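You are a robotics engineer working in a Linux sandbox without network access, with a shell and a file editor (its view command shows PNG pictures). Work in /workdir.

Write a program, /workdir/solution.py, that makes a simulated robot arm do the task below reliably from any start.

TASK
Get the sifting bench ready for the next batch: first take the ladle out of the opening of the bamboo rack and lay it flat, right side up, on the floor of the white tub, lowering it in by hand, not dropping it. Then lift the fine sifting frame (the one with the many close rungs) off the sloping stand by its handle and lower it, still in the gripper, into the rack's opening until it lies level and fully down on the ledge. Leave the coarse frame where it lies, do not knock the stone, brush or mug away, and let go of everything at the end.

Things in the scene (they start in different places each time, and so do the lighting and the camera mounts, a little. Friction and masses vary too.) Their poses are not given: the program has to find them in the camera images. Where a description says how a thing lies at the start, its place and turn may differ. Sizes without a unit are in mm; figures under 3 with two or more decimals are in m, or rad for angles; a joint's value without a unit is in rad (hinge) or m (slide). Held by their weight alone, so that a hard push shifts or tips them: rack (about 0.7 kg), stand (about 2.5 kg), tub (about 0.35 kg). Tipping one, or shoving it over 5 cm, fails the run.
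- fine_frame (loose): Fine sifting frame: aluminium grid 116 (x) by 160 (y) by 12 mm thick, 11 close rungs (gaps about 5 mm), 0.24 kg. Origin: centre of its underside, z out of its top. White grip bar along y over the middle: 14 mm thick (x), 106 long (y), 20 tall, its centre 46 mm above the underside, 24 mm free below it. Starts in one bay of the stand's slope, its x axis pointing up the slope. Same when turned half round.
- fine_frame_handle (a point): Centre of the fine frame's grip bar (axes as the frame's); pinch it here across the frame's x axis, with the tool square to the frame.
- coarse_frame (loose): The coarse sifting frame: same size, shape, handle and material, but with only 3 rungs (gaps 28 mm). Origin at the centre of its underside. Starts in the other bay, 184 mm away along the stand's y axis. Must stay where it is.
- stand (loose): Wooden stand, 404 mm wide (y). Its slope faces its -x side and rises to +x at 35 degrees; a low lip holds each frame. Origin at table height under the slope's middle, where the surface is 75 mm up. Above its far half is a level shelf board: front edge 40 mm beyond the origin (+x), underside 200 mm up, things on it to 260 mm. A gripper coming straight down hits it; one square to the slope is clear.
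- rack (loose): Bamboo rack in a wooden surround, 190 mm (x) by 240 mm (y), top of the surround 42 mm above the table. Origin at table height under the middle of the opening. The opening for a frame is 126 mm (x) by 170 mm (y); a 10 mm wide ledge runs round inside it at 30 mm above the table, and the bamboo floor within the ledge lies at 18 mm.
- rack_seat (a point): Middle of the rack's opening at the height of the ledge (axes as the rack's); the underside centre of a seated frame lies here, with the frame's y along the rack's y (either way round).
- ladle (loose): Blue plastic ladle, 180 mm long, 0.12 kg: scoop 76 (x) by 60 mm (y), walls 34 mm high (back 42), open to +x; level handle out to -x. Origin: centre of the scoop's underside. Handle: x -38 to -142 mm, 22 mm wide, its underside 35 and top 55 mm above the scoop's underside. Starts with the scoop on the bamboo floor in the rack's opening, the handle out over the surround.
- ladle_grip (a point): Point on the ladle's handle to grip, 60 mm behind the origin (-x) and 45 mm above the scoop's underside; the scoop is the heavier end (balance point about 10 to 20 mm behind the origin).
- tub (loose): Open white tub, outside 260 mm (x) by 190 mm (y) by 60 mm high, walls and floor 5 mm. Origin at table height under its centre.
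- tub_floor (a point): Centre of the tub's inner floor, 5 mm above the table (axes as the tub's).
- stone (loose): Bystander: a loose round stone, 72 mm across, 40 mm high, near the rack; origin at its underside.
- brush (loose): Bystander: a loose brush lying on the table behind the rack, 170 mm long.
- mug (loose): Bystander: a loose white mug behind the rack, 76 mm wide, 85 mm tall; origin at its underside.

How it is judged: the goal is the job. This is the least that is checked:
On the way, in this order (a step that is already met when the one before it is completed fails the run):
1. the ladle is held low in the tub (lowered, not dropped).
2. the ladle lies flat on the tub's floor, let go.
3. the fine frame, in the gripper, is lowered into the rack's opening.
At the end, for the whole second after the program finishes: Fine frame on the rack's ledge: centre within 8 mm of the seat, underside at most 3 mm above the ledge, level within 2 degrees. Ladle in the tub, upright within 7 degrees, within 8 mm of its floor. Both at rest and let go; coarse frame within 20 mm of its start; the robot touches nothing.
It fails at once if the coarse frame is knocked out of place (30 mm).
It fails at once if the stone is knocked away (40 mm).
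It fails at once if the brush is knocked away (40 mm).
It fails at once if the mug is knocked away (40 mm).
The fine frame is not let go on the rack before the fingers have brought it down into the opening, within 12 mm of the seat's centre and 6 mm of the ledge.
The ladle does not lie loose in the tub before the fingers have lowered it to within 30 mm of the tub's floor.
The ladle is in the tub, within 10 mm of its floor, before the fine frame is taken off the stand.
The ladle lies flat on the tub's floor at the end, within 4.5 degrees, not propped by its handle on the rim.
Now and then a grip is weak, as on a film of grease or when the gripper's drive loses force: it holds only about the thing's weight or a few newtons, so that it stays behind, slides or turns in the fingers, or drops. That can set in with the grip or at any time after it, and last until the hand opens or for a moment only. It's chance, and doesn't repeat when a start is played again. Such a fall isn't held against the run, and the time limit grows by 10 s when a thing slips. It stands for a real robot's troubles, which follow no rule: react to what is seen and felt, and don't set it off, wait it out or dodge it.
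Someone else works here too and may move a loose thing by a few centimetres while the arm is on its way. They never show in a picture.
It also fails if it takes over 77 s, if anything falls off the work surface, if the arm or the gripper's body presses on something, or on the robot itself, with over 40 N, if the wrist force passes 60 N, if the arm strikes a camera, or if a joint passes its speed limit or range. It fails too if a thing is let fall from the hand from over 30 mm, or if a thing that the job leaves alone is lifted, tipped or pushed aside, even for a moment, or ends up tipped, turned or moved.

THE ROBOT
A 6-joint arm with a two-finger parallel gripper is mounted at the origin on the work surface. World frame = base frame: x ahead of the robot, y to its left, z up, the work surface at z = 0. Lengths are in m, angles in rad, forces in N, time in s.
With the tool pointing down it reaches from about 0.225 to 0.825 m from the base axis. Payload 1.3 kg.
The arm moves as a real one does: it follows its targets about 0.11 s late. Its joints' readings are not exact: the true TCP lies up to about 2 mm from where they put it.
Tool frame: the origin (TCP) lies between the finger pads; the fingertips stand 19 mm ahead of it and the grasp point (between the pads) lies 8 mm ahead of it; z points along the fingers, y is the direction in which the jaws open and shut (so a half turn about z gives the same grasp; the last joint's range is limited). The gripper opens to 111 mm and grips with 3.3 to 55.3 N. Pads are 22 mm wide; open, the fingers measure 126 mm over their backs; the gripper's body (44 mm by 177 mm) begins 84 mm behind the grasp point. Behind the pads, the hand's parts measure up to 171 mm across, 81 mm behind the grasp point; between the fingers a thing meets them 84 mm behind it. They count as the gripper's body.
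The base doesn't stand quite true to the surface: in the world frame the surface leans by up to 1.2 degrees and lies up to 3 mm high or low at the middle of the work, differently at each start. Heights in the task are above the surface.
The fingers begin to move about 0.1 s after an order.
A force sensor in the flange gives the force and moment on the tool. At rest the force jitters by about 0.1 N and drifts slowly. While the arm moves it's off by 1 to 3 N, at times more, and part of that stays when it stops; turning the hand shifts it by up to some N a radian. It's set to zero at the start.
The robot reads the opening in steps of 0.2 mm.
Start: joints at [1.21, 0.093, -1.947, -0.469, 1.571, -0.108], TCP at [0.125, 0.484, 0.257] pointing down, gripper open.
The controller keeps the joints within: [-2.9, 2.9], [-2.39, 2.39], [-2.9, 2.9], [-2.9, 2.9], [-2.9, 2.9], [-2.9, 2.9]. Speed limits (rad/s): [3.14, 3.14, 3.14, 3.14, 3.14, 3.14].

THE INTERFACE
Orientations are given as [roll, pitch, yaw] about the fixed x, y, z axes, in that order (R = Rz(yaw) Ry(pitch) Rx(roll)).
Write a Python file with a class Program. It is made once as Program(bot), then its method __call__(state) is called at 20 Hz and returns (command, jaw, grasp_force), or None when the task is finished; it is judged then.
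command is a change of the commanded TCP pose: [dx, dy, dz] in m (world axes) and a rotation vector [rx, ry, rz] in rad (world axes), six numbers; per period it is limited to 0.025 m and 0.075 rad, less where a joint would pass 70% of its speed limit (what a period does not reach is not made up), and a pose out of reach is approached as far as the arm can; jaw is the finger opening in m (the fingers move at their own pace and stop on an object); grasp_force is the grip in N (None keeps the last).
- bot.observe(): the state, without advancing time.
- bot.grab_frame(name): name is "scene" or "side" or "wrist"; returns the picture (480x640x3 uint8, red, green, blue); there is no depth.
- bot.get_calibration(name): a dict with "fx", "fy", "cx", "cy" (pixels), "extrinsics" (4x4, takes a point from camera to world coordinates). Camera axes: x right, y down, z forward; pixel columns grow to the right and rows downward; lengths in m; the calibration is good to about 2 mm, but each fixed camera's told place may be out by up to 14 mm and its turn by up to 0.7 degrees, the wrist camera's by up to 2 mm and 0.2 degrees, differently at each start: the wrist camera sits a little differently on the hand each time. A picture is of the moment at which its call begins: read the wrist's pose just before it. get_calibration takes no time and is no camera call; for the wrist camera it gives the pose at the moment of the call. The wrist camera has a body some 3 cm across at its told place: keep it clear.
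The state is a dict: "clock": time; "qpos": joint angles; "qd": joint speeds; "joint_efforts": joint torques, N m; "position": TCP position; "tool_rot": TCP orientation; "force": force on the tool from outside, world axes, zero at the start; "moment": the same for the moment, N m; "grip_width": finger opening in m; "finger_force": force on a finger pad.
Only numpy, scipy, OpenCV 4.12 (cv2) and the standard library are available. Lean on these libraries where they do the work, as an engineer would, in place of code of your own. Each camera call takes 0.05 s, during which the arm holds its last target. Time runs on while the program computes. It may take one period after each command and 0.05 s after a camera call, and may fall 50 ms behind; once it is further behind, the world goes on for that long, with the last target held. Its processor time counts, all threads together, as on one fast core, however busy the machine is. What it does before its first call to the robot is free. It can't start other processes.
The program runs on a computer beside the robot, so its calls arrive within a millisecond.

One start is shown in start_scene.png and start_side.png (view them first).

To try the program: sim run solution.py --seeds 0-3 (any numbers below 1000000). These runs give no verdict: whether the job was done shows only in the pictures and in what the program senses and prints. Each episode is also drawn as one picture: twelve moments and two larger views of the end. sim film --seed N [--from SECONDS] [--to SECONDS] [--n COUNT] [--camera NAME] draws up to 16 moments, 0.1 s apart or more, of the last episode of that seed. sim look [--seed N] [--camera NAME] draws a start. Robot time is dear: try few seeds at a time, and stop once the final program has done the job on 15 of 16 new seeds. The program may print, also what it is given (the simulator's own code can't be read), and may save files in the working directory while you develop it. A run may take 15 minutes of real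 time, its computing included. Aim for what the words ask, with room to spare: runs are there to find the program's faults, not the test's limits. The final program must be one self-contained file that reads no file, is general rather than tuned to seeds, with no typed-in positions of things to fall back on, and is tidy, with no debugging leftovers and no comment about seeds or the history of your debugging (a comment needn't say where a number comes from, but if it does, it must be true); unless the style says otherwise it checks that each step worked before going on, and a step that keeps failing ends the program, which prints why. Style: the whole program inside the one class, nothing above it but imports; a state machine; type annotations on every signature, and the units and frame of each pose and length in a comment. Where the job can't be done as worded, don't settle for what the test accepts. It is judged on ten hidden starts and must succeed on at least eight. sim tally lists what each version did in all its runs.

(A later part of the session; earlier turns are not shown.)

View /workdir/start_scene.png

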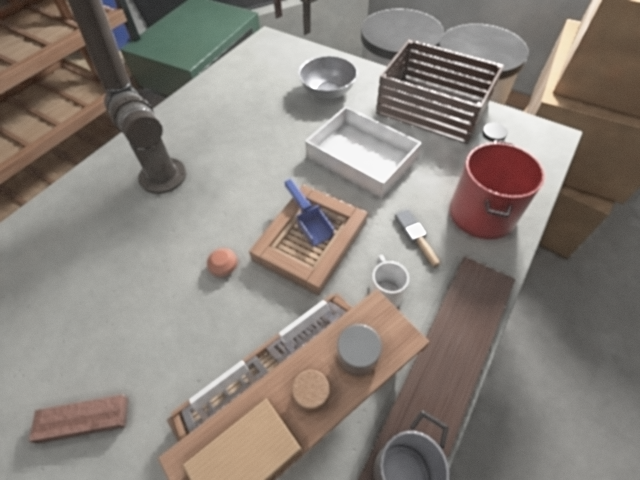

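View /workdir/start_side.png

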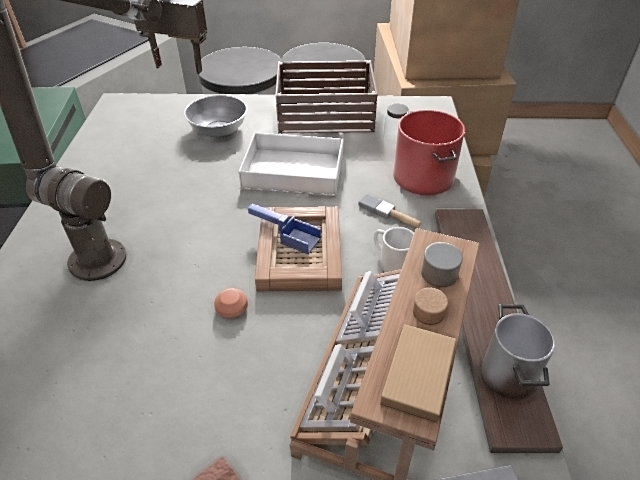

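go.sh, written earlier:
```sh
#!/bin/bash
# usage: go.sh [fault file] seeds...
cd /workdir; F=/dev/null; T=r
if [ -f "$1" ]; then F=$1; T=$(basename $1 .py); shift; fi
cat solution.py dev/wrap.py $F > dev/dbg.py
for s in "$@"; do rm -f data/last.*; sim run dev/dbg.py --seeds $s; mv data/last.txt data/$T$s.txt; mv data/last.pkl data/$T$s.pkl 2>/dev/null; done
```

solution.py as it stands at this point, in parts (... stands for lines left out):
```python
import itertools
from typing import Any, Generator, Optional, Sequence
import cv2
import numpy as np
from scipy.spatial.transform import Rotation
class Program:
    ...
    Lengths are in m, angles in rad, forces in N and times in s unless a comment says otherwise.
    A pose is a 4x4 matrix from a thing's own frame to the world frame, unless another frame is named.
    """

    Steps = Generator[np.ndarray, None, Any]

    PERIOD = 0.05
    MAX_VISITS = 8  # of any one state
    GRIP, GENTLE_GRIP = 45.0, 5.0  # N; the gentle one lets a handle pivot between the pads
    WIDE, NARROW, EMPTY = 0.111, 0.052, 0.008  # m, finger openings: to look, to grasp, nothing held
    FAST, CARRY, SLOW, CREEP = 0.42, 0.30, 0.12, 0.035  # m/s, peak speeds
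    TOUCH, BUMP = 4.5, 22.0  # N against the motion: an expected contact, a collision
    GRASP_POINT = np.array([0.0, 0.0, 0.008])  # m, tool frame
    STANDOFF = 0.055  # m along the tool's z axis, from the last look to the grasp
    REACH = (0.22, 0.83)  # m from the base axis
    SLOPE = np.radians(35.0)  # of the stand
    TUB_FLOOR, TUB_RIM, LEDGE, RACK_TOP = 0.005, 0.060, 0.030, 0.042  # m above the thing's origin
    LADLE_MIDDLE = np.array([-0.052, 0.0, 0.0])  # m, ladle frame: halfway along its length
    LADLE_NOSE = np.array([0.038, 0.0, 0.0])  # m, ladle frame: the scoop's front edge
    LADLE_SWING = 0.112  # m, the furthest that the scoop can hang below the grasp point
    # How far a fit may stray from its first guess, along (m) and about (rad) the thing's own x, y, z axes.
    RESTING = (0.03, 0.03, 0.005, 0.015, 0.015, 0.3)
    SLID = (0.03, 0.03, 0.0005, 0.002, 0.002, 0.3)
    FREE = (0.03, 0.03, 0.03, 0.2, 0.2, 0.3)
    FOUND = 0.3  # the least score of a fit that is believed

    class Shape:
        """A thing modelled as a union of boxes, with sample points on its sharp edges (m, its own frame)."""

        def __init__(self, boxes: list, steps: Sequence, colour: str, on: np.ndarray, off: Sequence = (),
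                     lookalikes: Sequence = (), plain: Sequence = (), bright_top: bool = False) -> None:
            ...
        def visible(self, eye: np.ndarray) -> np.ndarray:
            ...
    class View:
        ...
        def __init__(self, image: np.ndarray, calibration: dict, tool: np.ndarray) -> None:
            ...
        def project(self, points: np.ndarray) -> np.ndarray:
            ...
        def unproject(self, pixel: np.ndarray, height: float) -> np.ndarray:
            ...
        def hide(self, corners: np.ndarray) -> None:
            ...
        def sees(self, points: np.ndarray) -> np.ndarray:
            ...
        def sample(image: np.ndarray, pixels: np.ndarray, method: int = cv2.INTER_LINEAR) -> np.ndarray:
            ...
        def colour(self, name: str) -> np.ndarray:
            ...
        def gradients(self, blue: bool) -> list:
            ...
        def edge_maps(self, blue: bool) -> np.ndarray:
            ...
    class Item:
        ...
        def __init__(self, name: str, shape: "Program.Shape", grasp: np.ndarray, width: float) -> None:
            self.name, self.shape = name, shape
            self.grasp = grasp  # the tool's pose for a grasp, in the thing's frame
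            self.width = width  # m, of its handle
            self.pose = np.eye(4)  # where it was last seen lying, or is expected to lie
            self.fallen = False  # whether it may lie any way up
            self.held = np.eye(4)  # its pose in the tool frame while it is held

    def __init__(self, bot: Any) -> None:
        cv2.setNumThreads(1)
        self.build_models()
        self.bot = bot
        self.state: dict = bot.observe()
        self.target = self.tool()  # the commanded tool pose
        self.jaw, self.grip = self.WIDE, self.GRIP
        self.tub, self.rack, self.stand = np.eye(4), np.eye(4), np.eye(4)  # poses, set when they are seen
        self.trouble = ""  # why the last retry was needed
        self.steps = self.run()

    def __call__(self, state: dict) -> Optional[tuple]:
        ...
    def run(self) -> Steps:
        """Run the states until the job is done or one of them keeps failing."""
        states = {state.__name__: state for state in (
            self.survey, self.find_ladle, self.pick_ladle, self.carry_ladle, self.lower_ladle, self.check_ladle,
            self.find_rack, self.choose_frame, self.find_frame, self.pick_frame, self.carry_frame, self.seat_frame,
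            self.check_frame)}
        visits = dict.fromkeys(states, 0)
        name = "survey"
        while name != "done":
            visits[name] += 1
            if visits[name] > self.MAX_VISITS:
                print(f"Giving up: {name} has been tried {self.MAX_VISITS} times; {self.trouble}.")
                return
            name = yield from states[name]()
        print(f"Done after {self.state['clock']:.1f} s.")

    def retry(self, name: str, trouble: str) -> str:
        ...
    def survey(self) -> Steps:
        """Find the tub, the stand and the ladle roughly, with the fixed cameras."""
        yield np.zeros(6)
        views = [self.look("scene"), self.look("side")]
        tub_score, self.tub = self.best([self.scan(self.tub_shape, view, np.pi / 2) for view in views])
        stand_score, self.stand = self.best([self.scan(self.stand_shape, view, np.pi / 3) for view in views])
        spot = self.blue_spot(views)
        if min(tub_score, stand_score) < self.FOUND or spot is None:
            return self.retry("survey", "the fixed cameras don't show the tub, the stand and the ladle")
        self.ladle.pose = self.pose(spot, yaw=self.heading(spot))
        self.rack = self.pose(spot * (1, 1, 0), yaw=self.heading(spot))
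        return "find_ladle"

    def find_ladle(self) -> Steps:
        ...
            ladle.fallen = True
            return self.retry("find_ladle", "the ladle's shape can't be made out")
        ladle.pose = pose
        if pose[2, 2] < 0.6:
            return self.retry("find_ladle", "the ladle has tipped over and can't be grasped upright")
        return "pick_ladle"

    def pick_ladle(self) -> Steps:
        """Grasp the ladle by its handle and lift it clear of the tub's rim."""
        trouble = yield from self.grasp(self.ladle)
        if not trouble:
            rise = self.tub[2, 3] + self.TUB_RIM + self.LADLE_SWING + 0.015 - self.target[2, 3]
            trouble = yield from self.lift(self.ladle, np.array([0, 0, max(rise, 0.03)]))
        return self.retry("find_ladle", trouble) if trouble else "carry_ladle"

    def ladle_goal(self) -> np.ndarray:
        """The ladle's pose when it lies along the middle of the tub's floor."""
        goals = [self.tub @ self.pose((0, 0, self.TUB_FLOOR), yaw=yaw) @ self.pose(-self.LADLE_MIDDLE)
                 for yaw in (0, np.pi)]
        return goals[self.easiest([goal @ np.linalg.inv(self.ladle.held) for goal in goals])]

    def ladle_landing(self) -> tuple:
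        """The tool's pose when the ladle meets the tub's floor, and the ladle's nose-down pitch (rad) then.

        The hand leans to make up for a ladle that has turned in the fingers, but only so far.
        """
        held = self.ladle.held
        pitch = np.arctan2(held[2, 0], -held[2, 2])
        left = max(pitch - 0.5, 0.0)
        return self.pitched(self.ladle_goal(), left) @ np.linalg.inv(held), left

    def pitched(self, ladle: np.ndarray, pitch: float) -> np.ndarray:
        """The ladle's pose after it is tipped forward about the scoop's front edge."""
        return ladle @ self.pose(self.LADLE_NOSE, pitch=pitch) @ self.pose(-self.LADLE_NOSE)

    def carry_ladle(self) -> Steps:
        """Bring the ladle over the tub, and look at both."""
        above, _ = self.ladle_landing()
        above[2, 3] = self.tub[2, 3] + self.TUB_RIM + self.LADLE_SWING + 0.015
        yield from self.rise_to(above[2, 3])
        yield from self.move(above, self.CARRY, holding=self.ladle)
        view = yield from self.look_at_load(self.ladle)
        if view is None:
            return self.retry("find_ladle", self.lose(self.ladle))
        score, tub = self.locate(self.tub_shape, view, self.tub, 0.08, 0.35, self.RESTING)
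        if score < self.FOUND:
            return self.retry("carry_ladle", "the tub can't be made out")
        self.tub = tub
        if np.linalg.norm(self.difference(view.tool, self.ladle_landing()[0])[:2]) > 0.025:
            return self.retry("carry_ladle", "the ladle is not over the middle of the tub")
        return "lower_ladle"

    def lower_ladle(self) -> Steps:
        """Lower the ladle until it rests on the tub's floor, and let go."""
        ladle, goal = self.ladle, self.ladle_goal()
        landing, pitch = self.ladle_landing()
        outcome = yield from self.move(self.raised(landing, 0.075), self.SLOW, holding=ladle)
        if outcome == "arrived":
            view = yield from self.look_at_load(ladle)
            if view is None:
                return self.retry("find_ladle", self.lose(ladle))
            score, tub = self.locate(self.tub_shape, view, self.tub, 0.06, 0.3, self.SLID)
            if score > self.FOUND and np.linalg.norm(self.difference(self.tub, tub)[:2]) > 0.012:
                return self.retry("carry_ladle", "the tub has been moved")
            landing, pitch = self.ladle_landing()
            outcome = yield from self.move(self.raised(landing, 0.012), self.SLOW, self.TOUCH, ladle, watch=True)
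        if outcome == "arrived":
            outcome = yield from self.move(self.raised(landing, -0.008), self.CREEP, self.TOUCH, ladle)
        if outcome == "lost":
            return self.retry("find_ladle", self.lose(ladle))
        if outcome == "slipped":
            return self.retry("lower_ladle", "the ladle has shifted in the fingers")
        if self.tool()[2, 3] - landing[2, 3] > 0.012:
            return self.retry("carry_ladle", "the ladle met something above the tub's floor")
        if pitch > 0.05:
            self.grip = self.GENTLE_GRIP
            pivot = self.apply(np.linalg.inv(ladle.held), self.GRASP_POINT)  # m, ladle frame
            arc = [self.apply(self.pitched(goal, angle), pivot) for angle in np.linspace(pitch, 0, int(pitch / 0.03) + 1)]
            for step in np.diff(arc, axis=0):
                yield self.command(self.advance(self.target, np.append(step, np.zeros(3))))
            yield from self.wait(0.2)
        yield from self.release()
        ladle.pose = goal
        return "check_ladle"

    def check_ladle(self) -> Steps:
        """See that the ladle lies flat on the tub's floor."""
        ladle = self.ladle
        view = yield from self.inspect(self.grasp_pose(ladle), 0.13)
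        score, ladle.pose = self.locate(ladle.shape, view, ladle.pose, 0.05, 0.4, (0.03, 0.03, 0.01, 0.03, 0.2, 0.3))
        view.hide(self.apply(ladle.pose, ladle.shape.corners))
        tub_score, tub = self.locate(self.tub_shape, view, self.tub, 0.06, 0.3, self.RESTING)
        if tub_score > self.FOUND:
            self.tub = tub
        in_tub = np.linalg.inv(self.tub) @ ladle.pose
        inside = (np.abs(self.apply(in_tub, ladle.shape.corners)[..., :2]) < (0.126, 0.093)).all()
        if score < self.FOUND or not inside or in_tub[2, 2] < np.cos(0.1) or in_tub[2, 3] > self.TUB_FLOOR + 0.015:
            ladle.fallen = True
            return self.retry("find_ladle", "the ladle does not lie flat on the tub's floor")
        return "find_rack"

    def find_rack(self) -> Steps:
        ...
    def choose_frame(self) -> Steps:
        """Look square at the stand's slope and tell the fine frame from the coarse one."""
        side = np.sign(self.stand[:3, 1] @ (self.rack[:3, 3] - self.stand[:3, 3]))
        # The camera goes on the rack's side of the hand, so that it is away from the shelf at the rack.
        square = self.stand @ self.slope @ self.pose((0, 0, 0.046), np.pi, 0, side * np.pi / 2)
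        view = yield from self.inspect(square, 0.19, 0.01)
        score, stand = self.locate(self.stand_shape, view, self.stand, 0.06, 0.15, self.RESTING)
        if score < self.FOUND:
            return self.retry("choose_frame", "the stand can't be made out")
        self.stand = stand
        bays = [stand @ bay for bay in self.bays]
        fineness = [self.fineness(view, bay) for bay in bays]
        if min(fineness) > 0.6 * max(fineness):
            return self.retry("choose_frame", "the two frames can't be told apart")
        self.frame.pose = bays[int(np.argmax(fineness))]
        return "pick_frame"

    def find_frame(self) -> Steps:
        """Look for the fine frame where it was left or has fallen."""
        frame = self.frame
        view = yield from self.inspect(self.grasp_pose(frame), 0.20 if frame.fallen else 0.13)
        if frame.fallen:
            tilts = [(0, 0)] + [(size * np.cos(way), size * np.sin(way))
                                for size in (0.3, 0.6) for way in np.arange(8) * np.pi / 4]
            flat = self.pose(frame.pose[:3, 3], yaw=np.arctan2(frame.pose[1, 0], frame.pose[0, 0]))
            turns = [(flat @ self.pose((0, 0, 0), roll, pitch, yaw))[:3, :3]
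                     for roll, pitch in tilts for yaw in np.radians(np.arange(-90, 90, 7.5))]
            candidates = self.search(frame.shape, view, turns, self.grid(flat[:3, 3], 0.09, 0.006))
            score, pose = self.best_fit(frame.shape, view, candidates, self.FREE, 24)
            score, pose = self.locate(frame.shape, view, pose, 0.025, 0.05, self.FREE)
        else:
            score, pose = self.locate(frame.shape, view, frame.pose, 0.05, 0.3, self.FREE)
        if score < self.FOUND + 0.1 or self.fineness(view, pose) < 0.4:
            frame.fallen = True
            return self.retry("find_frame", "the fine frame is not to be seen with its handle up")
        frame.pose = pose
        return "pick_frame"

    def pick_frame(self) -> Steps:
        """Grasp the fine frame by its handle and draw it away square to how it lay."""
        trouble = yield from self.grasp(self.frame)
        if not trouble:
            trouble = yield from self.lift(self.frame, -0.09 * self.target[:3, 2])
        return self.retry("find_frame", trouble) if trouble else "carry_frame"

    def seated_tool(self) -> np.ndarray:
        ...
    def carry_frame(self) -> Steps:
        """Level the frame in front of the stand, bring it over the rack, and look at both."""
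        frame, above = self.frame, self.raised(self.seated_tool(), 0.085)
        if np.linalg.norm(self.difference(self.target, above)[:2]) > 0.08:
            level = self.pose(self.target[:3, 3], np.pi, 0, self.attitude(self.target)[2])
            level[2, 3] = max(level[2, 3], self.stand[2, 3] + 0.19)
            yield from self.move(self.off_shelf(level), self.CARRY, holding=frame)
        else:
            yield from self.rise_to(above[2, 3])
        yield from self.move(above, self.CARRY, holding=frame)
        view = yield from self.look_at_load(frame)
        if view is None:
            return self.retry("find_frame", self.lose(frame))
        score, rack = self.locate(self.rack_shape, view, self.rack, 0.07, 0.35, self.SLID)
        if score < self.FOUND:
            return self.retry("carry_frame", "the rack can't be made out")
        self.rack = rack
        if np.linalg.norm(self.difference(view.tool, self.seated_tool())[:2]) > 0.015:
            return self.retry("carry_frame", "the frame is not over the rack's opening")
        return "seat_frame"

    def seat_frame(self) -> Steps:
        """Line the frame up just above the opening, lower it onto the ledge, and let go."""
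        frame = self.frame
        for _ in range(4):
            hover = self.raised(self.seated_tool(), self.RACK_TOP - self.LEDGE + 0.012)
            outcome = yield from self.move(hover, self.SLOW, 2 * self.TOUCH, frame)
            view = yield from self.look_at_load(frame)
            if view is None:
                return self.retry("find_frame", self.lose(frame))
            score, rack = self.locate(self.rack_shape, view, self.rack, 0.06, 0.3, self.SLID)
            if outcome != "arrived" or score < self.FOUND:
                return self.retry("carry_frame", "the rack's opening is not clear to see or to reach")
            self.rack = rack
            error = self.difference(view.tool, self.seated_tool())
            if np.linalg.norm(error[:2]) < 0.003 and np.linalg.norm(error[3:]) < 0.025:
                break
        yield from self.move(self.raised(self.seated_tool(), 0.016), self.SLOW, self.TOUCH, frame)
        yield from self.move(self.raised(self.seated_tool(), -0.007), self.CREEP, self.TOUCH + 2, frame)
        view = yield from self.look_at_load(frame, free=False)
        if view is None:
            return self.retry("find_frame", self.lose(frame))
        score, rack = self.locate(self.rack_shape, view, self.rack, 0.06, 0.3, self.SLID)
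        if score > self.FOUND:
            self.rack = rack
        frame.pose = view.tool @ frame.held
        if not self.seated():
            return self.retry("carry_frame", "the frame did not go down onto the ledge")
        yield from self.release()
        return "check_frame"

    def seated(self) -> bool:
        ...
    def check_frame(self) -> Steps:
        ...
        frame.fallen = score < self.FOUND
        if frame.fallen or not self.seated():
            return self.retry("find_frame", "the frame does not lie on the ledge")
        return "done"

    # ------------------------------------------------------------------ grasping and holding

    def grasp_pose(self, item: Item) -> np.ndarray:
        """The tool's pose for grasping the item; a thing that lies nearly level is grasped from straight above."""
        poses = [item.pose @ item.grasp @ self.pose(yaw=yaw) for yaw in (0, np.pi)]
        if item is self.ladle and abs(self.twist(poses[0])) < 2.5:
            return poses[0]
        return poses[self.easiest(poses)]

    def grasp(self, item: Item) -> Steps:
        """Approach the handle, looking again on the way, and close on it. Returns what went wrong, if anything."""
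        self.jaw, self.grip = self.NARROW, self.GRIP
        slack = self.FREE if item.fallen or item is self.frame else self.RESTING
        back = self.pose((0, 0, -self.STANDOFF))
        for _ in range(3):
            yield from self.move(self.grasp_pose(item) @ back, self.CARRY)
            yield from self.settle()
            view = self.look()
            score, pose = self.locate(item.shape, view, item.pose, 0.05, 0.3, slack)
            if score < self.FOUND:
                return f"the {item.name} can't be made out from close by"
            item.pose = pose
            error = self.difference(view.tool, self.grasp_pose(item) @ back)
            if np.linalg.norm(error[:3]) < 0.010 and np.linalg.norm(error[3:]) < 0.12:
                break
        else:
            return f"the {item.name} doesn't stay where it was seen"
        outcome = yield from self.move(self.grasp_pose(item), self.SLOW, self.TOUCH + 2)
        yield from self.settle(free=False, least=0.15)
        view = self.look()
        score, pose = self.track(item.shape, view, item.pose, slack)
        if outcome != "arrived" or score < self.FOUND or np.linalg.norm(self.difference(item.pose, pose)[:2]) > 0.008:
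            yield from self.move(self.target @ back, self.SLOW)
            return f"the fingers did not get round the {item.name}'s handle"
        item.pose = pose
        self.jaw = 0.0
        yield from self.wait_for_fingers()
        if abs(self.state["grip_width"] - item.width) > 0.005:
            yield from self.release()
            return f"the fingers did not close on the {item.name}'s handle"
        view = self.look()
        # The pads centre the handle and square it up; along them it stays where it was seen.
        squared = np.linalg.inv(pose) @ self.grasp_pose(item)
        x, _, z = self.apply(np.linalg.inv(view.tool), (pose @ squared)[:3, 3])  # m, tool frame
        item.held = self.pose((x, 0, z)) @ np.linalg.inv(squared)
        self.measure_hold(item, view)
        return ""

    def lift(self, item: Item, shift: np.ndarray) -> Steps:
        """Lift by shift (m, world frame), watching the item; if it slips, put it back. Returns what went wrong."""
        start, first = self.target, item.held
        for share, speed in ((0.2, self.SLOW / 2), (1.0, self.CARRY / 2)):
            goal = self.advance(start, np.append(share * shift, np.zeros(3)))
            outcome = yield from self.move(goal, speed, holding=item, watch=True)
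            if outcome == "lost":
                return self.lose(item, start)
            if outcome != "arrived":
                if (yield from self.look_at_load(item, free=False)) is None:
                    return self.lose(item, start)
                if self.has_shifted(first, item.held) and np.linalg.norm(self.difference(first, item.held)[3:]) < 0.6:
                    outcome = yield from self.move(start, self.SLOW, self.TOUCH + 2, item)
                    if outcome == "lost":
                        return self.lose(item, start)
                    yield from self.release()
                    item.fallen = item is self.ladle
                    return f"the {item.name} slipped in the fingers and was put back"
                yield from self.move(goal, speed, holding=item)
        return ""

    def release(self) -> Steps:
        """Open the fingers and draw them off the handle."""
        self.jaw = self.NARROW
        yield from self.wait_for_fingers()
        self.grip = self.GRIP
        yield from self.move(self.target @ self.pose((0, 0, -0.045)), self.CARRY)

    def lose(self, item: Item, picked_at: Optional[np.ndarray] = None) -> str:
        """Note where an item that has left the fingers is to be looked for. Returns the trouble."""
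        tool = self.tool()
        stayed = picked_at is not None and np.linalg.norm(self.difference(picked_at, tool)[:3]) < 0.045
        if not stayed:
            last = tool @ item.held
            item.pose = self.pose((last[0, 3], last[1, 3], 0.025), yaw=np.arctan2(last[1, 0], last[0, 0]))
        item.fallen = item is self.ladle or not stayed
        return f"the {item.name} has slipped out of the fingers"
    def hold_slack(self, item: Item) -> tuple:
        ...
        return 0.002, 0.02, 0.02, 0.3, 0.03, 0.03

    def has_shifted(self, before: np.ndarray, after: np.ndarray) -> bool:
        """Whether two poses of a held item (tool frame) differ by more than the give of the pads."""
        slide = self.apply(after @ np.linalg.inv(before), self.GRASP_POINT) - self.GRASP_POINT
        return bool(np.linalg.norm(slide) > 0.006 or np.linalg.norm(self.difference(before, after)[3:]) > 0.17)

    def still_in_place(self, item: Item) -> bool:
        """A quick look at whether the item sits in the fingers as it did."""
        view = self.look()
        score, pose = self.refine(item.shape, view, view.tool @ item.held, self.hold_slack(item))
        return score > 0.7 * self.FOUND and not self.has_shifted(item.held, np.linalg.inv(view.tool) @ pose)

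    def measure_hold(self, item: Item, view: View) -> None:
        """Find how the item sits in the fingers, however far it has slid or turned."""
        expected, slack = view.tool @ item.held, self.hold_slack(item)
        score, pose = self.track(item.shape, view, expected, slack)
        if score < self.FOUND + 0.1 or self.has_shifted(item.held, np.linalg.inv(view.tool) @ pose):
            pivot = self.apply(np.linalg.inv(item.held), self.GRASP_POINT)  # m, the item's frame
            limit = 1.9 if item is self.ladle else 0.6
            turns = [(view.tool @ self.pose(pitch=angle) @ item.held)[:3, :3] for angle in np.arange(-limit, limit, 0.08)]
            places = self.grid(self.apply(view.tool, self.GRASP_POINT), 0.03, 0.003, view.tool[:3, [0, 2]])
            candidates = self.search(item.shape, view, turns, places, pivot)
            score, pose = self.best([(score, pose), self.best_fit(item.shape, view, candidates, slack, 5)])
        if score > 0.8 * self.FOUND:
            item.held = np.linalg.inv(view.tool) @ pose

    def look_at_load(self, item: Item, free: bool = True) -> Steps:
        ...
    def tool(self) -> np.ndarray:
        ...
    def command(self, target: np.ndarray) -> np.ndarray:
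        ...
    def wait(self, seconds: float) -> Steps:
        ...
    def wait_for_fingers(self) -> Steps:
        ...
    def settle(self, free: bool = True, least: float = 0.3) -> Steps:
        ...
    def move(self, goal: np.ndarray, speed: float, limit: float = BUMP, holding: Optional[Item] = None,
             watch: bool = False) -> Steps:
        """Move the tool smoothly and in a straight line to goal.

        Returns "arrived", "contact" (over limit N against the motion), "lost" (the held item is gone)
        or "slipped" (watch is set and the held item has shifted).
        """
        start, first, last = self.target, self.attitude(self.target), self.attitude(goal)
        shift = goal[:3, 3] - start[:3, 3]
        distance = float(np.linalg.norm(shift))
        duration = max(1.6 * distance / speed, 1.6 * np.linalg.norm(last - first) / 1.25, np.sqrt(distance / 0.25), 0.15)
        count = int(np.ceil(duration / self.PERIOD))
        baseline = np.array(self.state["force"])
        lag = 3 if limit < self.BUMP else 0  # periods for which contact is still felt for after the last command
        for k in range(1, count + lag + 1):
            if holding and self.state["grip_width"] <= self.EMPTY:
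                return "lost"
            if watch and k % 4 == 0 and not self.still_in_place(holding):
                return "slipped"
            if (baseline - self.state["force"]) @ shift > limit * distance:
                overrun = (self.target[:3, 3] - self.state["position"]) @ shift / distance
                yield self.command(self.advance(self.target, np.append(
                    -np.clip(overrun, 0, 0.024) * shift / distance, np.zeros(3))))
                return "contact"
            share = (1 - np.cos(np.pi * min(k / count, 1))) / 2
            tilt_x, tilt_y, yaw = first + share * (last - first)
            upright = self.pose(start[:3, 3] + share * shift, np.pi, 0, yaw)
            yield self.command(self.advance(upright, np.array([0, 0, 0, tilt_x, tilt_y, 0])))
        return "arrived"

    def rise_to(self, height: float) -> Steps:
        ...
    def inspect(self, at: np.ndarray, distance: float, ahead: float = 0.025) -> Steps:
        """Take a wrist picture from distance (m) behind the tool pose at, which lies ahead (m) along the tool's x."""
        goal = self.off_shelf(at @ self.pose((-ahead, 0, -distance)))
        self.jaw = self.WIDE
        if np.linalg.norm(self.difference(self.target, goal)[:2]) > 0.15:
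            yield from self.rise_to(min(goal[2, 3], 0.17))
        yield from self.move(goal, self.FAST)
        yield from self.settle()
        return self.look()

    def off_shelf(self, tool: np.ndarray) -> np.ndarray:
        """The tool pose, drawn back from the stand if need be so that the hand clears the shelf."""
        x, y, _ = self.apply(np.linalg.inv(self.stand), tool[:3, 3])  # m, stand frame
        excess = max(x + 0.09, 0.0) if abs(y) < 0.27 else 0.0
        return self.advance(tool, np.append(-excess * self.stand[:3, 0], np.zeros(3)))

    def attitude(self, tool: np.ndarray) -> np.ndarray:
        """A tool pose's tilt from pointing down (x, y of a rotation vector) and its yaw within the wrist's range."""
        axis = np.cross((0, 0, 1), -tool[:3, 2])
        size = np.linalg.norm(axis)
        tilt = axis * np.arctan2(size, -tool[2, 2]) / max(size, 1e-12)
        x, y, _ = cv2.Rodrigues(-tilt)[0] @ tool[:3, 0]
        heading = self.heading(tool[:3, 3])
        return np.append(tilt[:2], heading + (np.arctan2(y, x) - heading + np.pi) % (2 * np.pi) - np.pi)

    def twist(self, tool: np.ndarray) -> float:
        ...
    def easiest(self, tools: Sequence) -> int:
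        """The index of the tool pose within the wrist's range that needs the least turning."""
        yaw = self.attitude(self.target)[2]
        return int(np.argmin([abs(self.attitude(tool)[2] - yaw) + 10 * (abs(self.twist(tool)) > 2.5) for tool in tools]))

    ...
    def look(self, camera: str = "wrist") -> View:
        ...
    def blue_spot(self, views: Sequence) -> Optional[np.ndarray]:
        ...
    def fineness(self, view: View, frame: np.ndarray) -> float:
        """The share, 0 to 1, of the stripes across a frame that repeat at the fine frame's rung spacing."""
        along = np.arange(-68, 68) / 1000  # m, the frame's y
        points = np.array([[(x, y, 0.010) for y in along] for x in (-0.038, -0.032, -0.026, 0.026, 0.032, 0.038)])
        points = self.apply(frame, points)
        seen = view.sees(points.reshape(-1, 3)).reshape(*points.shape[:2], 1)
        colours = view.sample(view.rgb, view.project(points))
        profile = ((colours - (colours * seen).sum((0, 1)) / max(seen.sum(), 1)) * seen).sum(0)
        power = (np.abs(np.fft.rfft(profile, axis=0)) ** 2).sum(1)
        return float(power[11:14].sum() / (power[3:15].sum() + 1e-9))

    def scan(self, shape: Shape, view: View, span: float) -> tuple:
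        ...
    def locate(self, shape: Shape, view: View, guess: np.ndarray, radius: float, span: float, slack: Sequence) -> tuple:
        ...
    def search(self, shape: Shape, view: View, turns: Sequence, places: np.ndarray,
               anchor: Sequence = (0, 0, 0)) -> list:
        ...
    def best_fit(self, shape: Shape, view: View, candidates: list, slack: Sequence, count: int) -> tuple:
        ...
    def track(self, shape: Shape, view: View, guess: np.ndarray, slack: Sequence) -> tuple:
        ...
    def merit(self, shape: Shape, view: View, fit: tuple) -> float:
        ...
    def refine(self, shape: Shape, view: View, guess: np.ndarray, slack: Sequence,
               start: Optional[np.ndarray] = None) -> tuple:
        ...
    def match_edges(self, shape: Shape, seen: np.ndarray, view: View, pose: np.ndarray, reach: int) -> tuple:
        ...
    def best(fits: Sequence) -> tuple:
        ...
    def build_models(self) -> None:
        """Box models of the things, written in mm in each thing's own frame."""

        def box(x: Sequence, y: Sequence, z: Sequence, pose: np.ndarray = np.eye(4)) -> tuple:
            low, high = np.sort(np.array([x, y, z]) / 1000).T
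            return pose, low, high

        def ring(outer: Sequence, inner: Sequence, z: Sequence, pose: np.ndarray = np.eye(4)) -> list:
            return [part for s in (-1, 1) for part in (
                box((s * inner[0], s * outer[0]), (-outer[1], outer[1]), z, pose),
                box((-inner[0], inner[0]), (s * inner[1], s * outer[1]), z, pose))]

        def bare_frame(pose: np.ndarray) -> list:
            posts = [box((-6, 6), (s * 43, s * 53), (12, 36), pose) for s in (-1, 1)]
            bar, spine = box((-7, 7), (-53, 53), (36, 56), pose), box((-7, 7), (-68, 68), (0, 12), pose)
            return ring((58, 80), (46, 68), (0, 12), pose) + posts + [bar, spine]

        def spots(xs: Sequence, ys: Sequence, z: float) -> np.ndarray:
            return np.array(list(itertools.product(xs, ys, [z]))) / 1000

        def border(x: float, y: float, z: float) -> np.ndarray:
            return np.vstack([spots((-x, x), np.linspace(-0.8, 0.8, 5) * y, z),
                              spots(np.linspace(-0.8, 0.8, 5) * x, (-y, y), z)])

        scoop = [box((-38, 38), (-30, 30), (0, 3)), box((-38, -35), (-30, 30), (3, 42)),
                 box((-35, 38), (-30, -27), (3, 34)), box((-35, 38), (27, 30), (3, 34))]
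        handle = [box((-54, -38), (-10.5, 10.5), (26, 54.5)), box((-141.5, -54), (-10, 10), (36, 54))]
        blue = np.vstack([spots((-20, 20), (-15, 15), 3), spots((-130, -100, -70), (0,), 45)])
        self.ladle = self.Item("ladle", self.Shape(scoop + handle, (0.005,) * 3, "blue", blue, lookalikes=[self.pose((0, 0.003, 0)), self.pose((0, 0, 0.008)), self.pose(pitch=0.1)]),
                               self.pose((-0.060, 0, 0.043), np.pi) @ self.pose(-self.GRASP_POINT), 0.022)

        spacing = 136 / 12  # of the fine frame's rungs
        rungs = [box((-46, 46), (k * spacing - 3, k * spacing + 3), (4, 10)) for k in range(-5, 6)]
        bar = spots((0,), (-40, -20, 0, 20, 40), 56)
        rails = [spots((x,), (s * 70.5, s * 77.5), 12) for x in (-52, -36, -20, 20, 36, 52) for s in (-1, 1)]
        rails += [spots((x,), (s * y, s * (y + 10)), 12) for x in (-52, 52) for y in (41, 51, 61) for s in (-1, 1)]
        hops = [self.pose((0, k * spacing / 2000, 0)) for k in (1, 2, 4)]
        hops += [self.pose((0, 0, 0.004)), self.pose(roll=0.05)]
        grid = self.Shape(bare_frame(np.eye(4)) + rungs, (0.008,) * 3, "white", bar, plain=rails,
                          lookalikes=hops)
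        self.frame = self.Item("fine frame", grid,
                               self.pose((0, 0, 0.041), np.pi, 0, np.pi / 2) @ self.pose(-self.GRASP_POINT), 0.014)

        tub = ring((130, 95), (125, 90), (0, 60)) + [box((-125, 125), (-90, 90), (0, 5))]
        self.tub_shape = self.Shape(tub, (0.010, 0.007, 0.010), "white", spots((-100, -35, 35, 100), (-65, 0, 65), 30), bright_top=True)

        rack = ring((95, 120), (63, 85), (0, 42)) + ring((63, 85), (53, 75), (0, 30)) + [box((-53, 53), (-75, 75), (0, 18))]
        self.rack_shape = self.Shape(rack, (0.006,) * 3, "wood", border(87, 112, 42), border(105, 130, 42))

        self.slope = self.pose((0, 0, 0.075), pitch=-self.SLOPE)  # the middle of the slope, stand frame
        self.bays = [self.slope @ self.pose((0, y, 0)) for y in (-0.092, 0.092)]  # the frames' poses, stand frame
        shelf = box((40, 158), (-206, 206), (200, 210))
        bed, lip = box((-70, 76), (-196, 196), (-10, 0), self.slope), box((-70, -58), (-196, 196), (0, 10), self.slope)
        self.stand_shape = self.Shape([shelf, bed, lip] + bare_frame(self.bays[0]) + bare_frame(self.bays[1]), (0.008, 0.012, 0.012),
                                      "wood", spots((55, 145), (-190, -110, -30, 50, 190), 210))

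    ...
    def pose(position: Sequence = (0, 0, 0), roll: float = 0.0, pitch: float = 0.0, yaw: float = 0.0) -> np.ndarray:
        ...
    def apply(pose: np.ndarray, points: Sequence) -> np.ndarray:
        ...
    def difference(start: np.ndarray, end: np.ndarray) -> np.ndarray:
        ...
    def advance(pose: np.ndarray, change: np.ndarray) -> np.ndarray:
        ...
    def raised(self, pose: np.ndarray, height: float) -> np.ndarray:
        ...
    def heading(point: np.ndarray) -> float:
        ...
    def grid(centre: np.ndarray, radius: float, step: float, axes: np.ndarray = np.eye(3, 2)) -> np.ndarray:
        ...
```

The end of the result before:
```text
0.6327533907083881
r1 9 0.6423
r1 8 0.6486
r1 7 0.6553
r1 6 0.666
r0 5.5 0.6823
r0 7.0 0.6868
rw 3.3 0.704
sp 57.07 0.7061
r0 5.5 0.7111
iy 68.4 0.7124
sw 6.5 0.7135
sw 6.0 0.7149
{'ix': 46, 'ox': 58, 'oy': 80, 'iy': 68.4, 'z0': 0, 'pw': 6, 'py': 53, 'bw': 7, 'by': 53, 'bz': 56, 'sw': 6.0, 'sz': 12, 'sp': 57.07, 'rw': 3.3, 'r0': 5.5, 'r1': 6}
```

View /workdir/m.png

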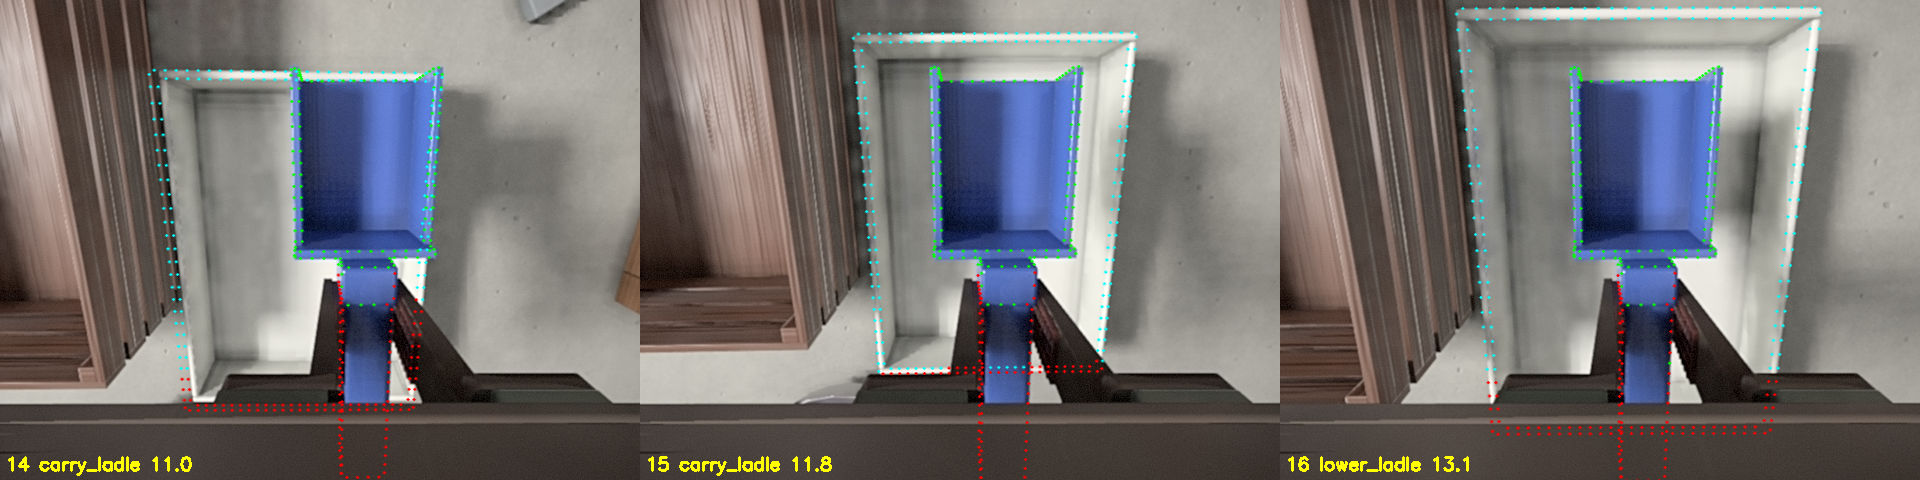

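```bash
cd /workdir; python3 - <<'E'
s=open('solution.py').read()
def rep(a,b,n=1):
    global s
    assert s.count(a)>=1,a
    s=s.replace(a,b)
def between(a,b,new):
    global s
    i=s.index(a); j=s.index(b,i); s=s[:i]+new+s[j:]
rep("spacing = 136 / 12  #","spacing = 11.4  #")
rep("(k * spacing - 3, k * spacing + 3), (4, 10))","(k * spacing - 3.3, k * spacing + 3.3), (5.5, 6))")
rep("box((-7, 7), (-68, 68), (0, 12), pose)","box((-6, 6), (-68.4, 68.4), (0, 12), pose)")
rep("ring((58, 80), (46, 68), (0, 12), pose)","ring((58, 80), (46, 68.4), (0, 12), pose)")
rep("(x, y, 0.010) for y","(x, y, 0.006) for y")
rep('''"white", spots((-100, -35, 35, 100), (-65, 0, 65), 30), bright_top=True)''','''"white", white, bright_top=True)''')
rep("        self.tub_shape =","        white = np.vstack([spots((-70, 0, 70), (-45, 45), 5), border(127.5, 92.5, 60)])\n        self.tub_shape =")

between("    def pick_ladle(","    def check_ladle(",'''    def pick_ladle(self) -> Steps:
        """Grasp the ladle by its handle and lift it clear of the tub's rim."""
        trouble = yield from self.grasp(self.ladle)
        if not trouble:
            rise = self.ladle_over_tub()[2, 3] - self.target[2, 3]
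            trouble = yield from self.lift(self.ladle, np.array([0, 0, max(rise, 0.03)]))
        return self.retry("find_ladle", trouble) if trouble else "carry_ladle"

    def ladle_pitch(self) -> float:
        """How far nose-down the ladle will meet the tub's floor: the hand leans to level it, but only so far."""
        held = self.ladle.held
        return max(float(np.arctan2(held[2, 0], -held[2, 2])) - self.MAX_LEAN, 0.0)

    def ladle_in_tub(self, pitch: float) -> np.ndarray:
        """The ladle's pose along the middle of the tub's floor, tipped forward by pitch about its front edge."""
        setback = (0.012 * np.sin(self.ladle_pitch()), 0, 0)  # m, room for the scoop's walls while it is tipped
        poses = [self.tub @ self.pose((0, 0, self.TUB_FLOOR), yaw=yaw) @ self.pose(-self.LADLE_MIDDLE - setback)
                 for yaw in (0, np.pi)]
        flat = poses[self.easiest([pose @ self.ladle.grasp @ self.pose(yaw=self.hand_yaw(self.ladle)) for pose in poses])]
        return flat @ self.pose(self.LADLE_NOSE, pitch=pitch) @ self.pose(-self.LADLE_NOSE)

    def ladle_landing(self) -> np.ndarray:
        """The tool's pose when the held ladle meets the tub's floor."""
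        return self.ladle_in_tub(self.ladle_pitch()) @ np.linalg.inv(self.ladle.held)

    def ladle_over_tub(self) -> np.ndarray:
        """The tool's pose above the landing, at a height at which the ladle clears the rim even if it swings down."""
        swing = np.linalg.norm(self.apply(self.ladle.held, self.LADLE_NOSE))
        pose = self.ladle_landing()
        pose[2, 3] = self.tub[2, 3] + self.TUB_RIM + swing + 0.015
        return pose

    def carry_ladle(self) -> Steps:
        """Bring the ladle over the tub, and look at both."""
        ladle = self.ladle
        for _ in range(self.MAX_SLIPS):
            yield from self.rise_to(self.ladle_over_tub()[2, 3])
            if (yield from self.move(self.ladle_over_tub(), self.CARRY, holding=ladle, watch=True)) != "slipped":
                break
        view = yield from self.look_at_load(ladle)
        if view is None:
            return self.retry("find_ladle", self.lose(ladle))
        score, tub = self.locate(self.tub_shape, view, self.tub, 0.08, 0.35, self.RESTING)
        if score < self.FOUND:
            return self.retry("carry_ladle", "the tub can't be made out")
        self.tub = tub
        if np.linalg.norm(self.difference(view.tool, self.ladle_landing())[:2]) > 0.02:
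            return self.retry("carry_ladle", "the ladle is not over the middle of the tub")
        return "lower_ladle"

    def lower_ladle(self) -> Steps:
        """Lower the ladle until it rests on the tub's floor, and let go."""
        ladle = self.ladle
        for height, speed in ((0.075, self.SLOW), (0.012, self.SLOW), (-0.008, self.CREEP)):  # m above the landing
            for _ in range(self.MAX_SLIPS):
                goal = self.raised(self.ladle_landing(), height)
                outcome = yield from self.move(goal, speed, self.TOUCH, ladle, watch=height > 0)
                if outcome != "slipped":
                    break
            if outcome != "arrived":
                break
        if outcome == "lost":
            return self.retry("find_ladle", self.lose(ladle))
        self.measure_hold(ladle, self.look())
        lowest = self.apply(np.linalg.inv(self.tub) @ self.tool() @ ladle.held, ladle.shape.corners)[..., 2].min()
        if lowest > self.TUB_FLOOR + 0.012:
            return self.retry("carry_ladle", "the ladle did not get down to the tub's floor")
        yield from self.lay_flat()
        ladle.pose = self.ladle_in_tub(0.0)
        yield from self.release(ladle)
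        return "check_ladle"

    def lay_flat(self) -> Steps:
        """Lower the handle of a ladle that stands on its front edge, letting it pivot between the pads."""
        pose = self.tool() @ self.ladle.held
        pitch = np.arctan2(-pose[2, 0], pose[2, 2])
        if pitch > 0.12:
            self.grip = self.GENTLE_GRIP
            yield from self.wait(0.15)
            nose = pose @ self.pose(self.LADLE_NOSE)
            pivot = self.apply(np.linalg.inv(nose) @ self.tool(), self.GRASP_POINT)  # m from the nose, ladle axes
            arc = [self.apply(nose @ self.pose(pitch=-angle), pivot) for angle in np.arange(0, pitch, 0.03)]
            for step in np.diff(arc, axis=0):
                yield self.command(self.advance(self.target, np.append(step, np.zeros(3))))
            yield from self.wait(0.2)

''')
rep("np.cos(0.1) or in_tub","np.cos(0.075) or in_tub")
rep("    LADLE_SWING = 0.112  # m, the furthest that the scoop can hang below the grasp point\n","    MAX_LEAN = 0.5  # rad, of the hand in the tub\n")
rep("    MAX_VISITS = 8  # of any one state\n","    MAX_VISITS = 8  # of any one state\n    MAX_SLIPS = 12  # times that one move is planned anew because the load has shifted\n")
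rep("    WIDE, NARROW, EMPTY = 0.111, 0.052, 0.008  # m, finger openings: to look, to grasp, nothing held","    WIDE, EMPTY = 0.111, 0.008  # m, finger openings: for looking past them, with nothing between them")

between("    def find_frame(","    def pick_frame(",'''    def find_frame(self) -> Steps:
        """Look for the fine frame where it was left or, if it has fallen, all round the place below."""
        frame = self.frame
        view = yield from self.inspect(self.grasp_pose(frame), 0.23 if frame.fallen else 0.13)
        view.hide(self.apply(self.coarse_frame, frame.shape.corners))
        if frame.fallen:
            tilts = [(0, 0)] + [(size * np.cos(way), size * np.sin(way))
                                for size in (0.3, 0.6) for way in np.arange(8) * np.pi / 4]
            turns = [(frame.pose @ self.pose((0, 0, 0), roll, pitch, yaw))[:3, :3]
                     for roll, pitch in tilts for yaw in np.radians(np.arange(-90, 90, 7.5))]
            candidates = self.search(frame.shape, view, turns, self.grid(frame.pose[:3, 3], 0.13, 0.007))
            score, pose = self.best_fit(frame.shape, view, candidates, self.FREE, 30)
        else:
            score, pose = self.locate(frame.shape, view, frame.pose, 0.05, 0.3, self.FREE)
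        if score < self.SURE or self.fineness(view, pose) < 0.4:
            place = self.off_stand(frame.pose, self.STAND_FOOT)[:3, 3]
            # The next look is from straight above and with the hand turned, so that other parts are hidden.
            frame.pose = self.pose((place[0], place[1], 0.025), yaw=self.attitude(view.tool)[2] - np.pi / 4)
            frame.fallen = True
            return self.retry("find_frame", "the fine frame is not to be seen with its handle up")
        frame.pose = pose
        return "pick_frame"

''')
rep("    FOUND = 0.3  # the least score of a fit that is believed","    FOUND, SURE = 0.3, 0.45  # fit scores: the least that is believed, and one that needs no wider search")
rep("self.FOUND + 0.1","self.SURE")
rep("    SLOPE = np","    SHELF_GAP, STAND_FOOT = 0.09, 0.135  # m in front of the stand's origin: the hand, a level frame is clear of it\n    SLOPE = np")
rep("        self.frame.pose = bays[int(np.argmax(fineness))]\n","        self.coarse_frame, self.frame.pose = (bays[k] for k in np.argsort(fineness))\n")
rep("self.tub, self.rack, self.stand = np.eye(4), np.eye(4), np.eye(4)  # poses, set when they are seen","self.tub = self.rack = self.stand = self.coarse_frame = np.eye(4)  # poses, set when they are seen")
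rep("self.move(self.off_shelf(level), self.CARRY","self.move(self.off_stand(level, self.STAND_FOOT), self.CARRY")
rep("self.off_shelf(at @ self.pose((-ahead, 0, -distance)))","self.off_stand(at @ self.pose((-ahead, 0, -distance)), self.SHELF_GAP)")
between("    def off_shelf(","    def attitude(",'''    def off_stand(self, pose: np.ndarray, gap: float) -> np.ndarray:
        """The pose, drawn back if need be to gap (m) in front of the stand's origin."""
        x, y, _ = self.apply(np.linalg.inv(self.stand), pose[:3, 3])  # m, stand frame
        excess = max(x + gap, 0.0) if abs(y) < 0.25 else 0.0
        return self.pose(-excess * self.stand[:3, 0]) @ pose

''')
rep("        yield from self.release()\n        return \"check_frame\"","        yield from self.release(frame)\n        return \"check_frame\"")

between("    def grasp_pose(","    def lose(",'''    def grasp_pose(self, item: Item) -> np.ndarray:
        """The tool's pose for grasping the item; at the ladle, with the camera on the scoop's side if it can be."""
        poses = [item.pose @ item.grasp @ self.pose(yaw=yaw) for yaw in (0, np.pi)]
        if item is self.ladle and abs(self.twist(poses[0])) < self.MAX_TWIST:
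            return poses[0]
        return poses[self.easiest(poses)]

    @staticmethod
    def hand_yaw(item: Item) -> float:
        """Whether the hand holds the item as in item.grasp (0) or turned half round (pi)."""
        return 0.0 if (item.held @ item.grasp)[1, 1] > 0 else np.pi

    def grasp(self, item: Item) -> Steps:
        """Approach the handle, looking again on the way, and close on it. Returns what went wrong, if anything."""
        self.jaw, self.grip = item.opening(), self.GRIP
        slack = self.FREE if item.fallen or item is self.frame else self.RESTING
        back = self.pose((0, 0, -self.STANDOFF))
        for _ in range(4):
            yield from self.move(self.grasp_pose(item) @ back, self.CARRY)
            yield from self.settle()
            view = self.look()
            score, pose = self.locate(item.shape, view, item.pose, 0.05, 0.3, slack)
            if score < self.FOUND:
                return f"the {item.name} can't be made out from close by"
            item.pose = pose
            error = self.difference(view.tool, self.grasp_pose(item) @ back)
            if np.linalg.norm(error[:3]) < 0.012 and np.linalg.norm(error[3:]) < 0.12:
                break
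        else:
            return f"the {item.name} doesn't stay where it was seen"
        outcome = yield from self.move(self.grasp_pose(item), self.SLOW, self.TOUCH + 2)
        yield from self.settle(free=False, least=0.15)
        view = self.look()
        score, pose = self.track(item.shape, view, item.pose, slack)
        x, y, z = self.apply(np.linalg.inv(view.tool), (pose @ item.grasp)[:3, 3])  # m, tool frame
        if outcome != "arrived" or score < self.FOUND or max(abs(x), abs(y), abs(z)) > 0.009:
            yield from self.move(self.target @ back, self.SLOW)
            return f"the fingers did not get round the {item.name}'s handle"
        item.pose = pose
        # The pads centre the handle and square it up; along them it stays where it was seen.
        item.held = self.pose((x, 0, z)) @ np.linalg.inv(self.grasp_pose(item)) @ pose
        self.jaw = 0.0
        yield from self.wait_for_fingers()
        if abs(self.state["grip_width"] - item.width) > 0.005 or self.grip_is_weak():
            yield from self.release(item)
            return f"the fingers did not close firmly on the {item.name}'s handle"
        self.measure_hold(item, self.look())
        return ""

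    def grip_is_weak(self) -> bool:
        return self.state["finger_force"] < 0.3 * self.grip

    def lift(self, item: Item, shift: np.ndarray) -> Steps:
        """Lift by shift (m, world frame), watching the item; if it slips, put it back. Returns what went wrong."""
        start, first = self.target, item.held
        for share, speed in ((0.2, self.SLOW / 2), (1.0, self.CARRY / 2)):
            for _ in range(self.MAX_SLIPS):
                outcome = yield from self.move(self.pose(share * shift) @ start, speed, holding=item, watch=True)
                troubled = outcome == "contact" or self.has_shifted(first, item.held) or self.grip_is_weak()
                if outcome != "lost" and troubled and np.linalg.norm(self.difference(first, item.held)[3:]) < 0.6:
                    outcome = yield from self.move(start, self.SLOW, self.TOUCH + 2, item)
                    if outcome != "lost":
                        yield from self.release(item)
                        item.fallen = item is self.ladle
                        return f"the {item.name} did not come away firmly held and was put back"
                if outcome == "lost":
                    return self.lose(item, start)
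                if outcome == "arrived":
                    break
        return ""

    def release(self, item: Item) -> Steps:
        """Open the fingers and draw them off the handle."""
        self.jaw, self.grip = item.opening(), self.GRIP
        yield from self.wait_for_fingers()
        yield from self.move(self.target @ self.pose((0, 0, -0.045)), self.CARRY)

''')
rep('''            self.held = np.eye(4)  # its pose in the tool frame while it is held
''','''            self.held = np.eye(4)  # its pose in the tool frame while it is held

        def opening(self) -> float:
            """The finger opening (m) for getting round the handle; tighter when it may lie against something."""
            return self.width + (0.016 if self.fallen else 0.032)
''')
rep("> 2.5) for tool","> self.MAX_TWIST) for tool")
rep("    MAX_LEAN =","    MAX_TWIST = 2.5  # rad, of the hand from pointing away from the base; keeps the last joint in range\n    MAX_LEAN =")
between("    def still_in_place(","    def measure_hold(",'''    def hold_has_changed(self, item: Item) -> bool:
        """A quick look at whether the item still sits in the fingers as it did; if not, a thorough one."""
        view, before = self.look(), item.held
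        score, pose = self.refine(item.shape, view, view.tool @ before, self.hold_slack(item))
        if score < self.SURE or self.has_shifted(before, np.linalg.inv(view.tool) @ pose):
            self.measure_hold(item, view)
            if not self.has_shifted(before, item.held):
                item.held = before
        return item.held is not before

''')
rep('''            if watch and k % 4 == 0 and not self.still_in_place(holding):''','''            if watch and k % 4 == 0 and self.hold_has_changed(holding):''')
open('solution.py','w').write(s)
E
cat > dev/fa.py <<'E'

# dev only: let the load go part-way through a carry, to exercise the recovery
Dbg=Program
class Program(Dbg):
    def fault(s,r):
        t=s.state['clock']-s.t0
        if not hasattr(s,'tt'):
            rng=np.random.default_rng(int(s.tub[0,3]*1e6)) if s.cur=='find_ladle' else None
            if rng: s.tt=dict(carry_ladle=rng.uniform(.1,1.8),carry_frame=rng.uniform(.1,3)); s.say(str(s.tt))
            return r
        if s.cur in s.tt and s.vis[s.cur]==1 and s.tt[s.cur]<t<s.tt[s.cur]+.3: return r[0],s.state['grip_width']+.001,3.3
        return r
E
export OMP_NUM_THREADS=1; python3 dev/b1.py frame r0 r1 r2 r3 r4 r5 r6 >o1 & python3 dev/b1.py tub r0 r1 r2 r3 r4 r5 r6 >o4; wait; awk 'NR%3==0 || /<</' o1; grep '<<' o4;  dev/go.sh 1 3 | grep -v '^1 run'
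```

```text
r0 25 pick_frame med [ 0.75 -0.42 -0.29  3.23  0.02  0.34 -0.05] range [ 0.4  1.  12.6  5.5  3.4  3.2  3.7] 0.26 <<<<
r0 27 pick_frame med [ 0.77 -0.19 -0.23 -0.14  1.42 -0.87 -0.03] range [0.  0.  0.  0.  0.1 0.2 0. ] 0.177 
r0 36 check_frame med [ 0.75 -0.18 -0.37  1.01  0.53  0.21 -0.05] range [0.  0.  0.  0.1 0.1 0.  0. ] 0.239 
r1 25 pick_frame med [ 0.61 -0.28 -0.17  3.08 -0.73 -1.13  0.16] range [ 0.2  0.9 56.7  3.2  1.7  1.7  0.2] 0.273 <<<<
r1 27 pick_frame med [ 0.61 -0.   -6.06  3.22 -1.33  1.04 -0.27] range [0.  0.4 0.2 0.5 0.9 1.2 0.3] 0.199 
r1 33 carry_frame med [  0.62   0.02 -12.56   0.97  -2.03   1.27  -0.27] range [ 0.2  0.3 27.3  4.6  2.6  1.7  0.3] 0.202 <<<<
r1 36 carry_frame med [  0.63  -0.26 -12.13   1.71  -2.78  -1.15  -0.05] range [0.  0.  0.  0.  0.  0.1 0. ] 0.249 
r1 45 carry_frame med [  0.62  -0.14 -12.1    1.77  -1.69  -0.22   0.08] range [0.  0.  0.  0.  0.1 0.2 0. ] 0.201 
r2 27 pick_frame med [ 0.78 -0.25 -0.08 -0.3   2.27  0.21 -0.02] range [0. 0. 0. 0. 0. 0. 0.] 0.205 
r2 36 seat_frame med [ 0.74 -0.44 -0.63  2.37 -1.36  0.22 -0.11] range [0.  0.1 0.  0.4 0.7 0.  0. ] 0.141 
r3 26 pick_frame med [ 0.76 -0.09 -0.01  0.33  2.75  0.41 -0.01] range [0.  0.8 0.3 1.  1.1 1.2 0.2] 0.301 
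r3 33 pick_frame med [ 0.66 -0.05  5.16  1.36 -1.24 -0.2  -0.42] range [0.  0.1 0.2 0.4 0.2 0.2 0.1] 0.123 
r3 42 seat_frame med [ 0.75 -0.7   7.3   2.29  6.54 -0.19  0.05] range [0.  0.3 0.1 0.2 0.4 0.4 0.1] 0.143 
r4 25 pick_frame med [ 0.75 -0.29 -0.24  3.35  0.41  0.12 -0.04] range [0.  0.1 0.1 0.2 0.3 0.2 0. ] 0.228 
r4 30 pick_frame med [ 0.7   0.15 -0.56  2.65 -0.6  -0.25  0.15] range [ 0.2  0.1 33.8  2.   1.6  0.9  0.2] 0.18 <<<<
r4 33 carry_frame med [ 0.64 -0.07 -0.28  3.55  0.35 -0.27  0.09] range [0.  0.2 0.1 0.1 0.6 1.  0.2] 0.219 
r5 25 pick_frame med [ 0.75 -0.98 -0.45  2.41 -0.3   1.78 -0.13] range [0.  0.1 0.1 0.1 0.2 0.4 0. ] 0.303 
r5 33 carry_frame med [ 0.64 -0.18 -0.55  2.45 -0.72  0.04  0.03] range [ 0.3  0.8 37.6  2.2  7.2  2.   2.8] 0.187 <<<<
r6 34 pick_frame med [ 0.74 -0.4  -0.32  3.25  0.06  0.19 -0.04] range [0. 0. 0. 0. 0. 0. 0.] 0.225 
r6 42 carry_frame med [ 0.59 -0.08 -0.52  2.57 -0.88 -0.2   0.05] range [0.  0.1 0.  0.1 0.9 0.1 0.2] 0.173 
r6 22 lower_ladle med [  0.52 -35.77   0.08   0.14   0.17   0.37  -0.1 ] range [ 0.  25.6  0.1  0.2  0.2  0.1  0.1] 0.034 <<<<
seed 1: ran (33.76 s, 2.06 s of it while the program computed)
  peaks (forces smoothed over 0.04 s; joint_speed as a share of its limit): {'wrist_N': 7.75, 'joint_speed': 0.67}
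  printed:
    Done after 32.1 s.
seed 1 drawn, picture: /workdir/pics/film_32_1.png
seed 3: ran (35.22 s, 2.12 s of it while the program computed)
  peaks (forces smoothed over 0.04 s; joint_speed as a share of its limit): {'wrist_N': 8.43, 'joint_speed': 0.64}; upsets: ['tub was moved 25 mm at 9.9 s']
  printed:
    11.6 s: the ladle is not over the middle of the tub; going on with carry_ladle.
    Done after 33.6 s.
seed 3 drawn, picture: /workdir/pics/film_33_3.png
```

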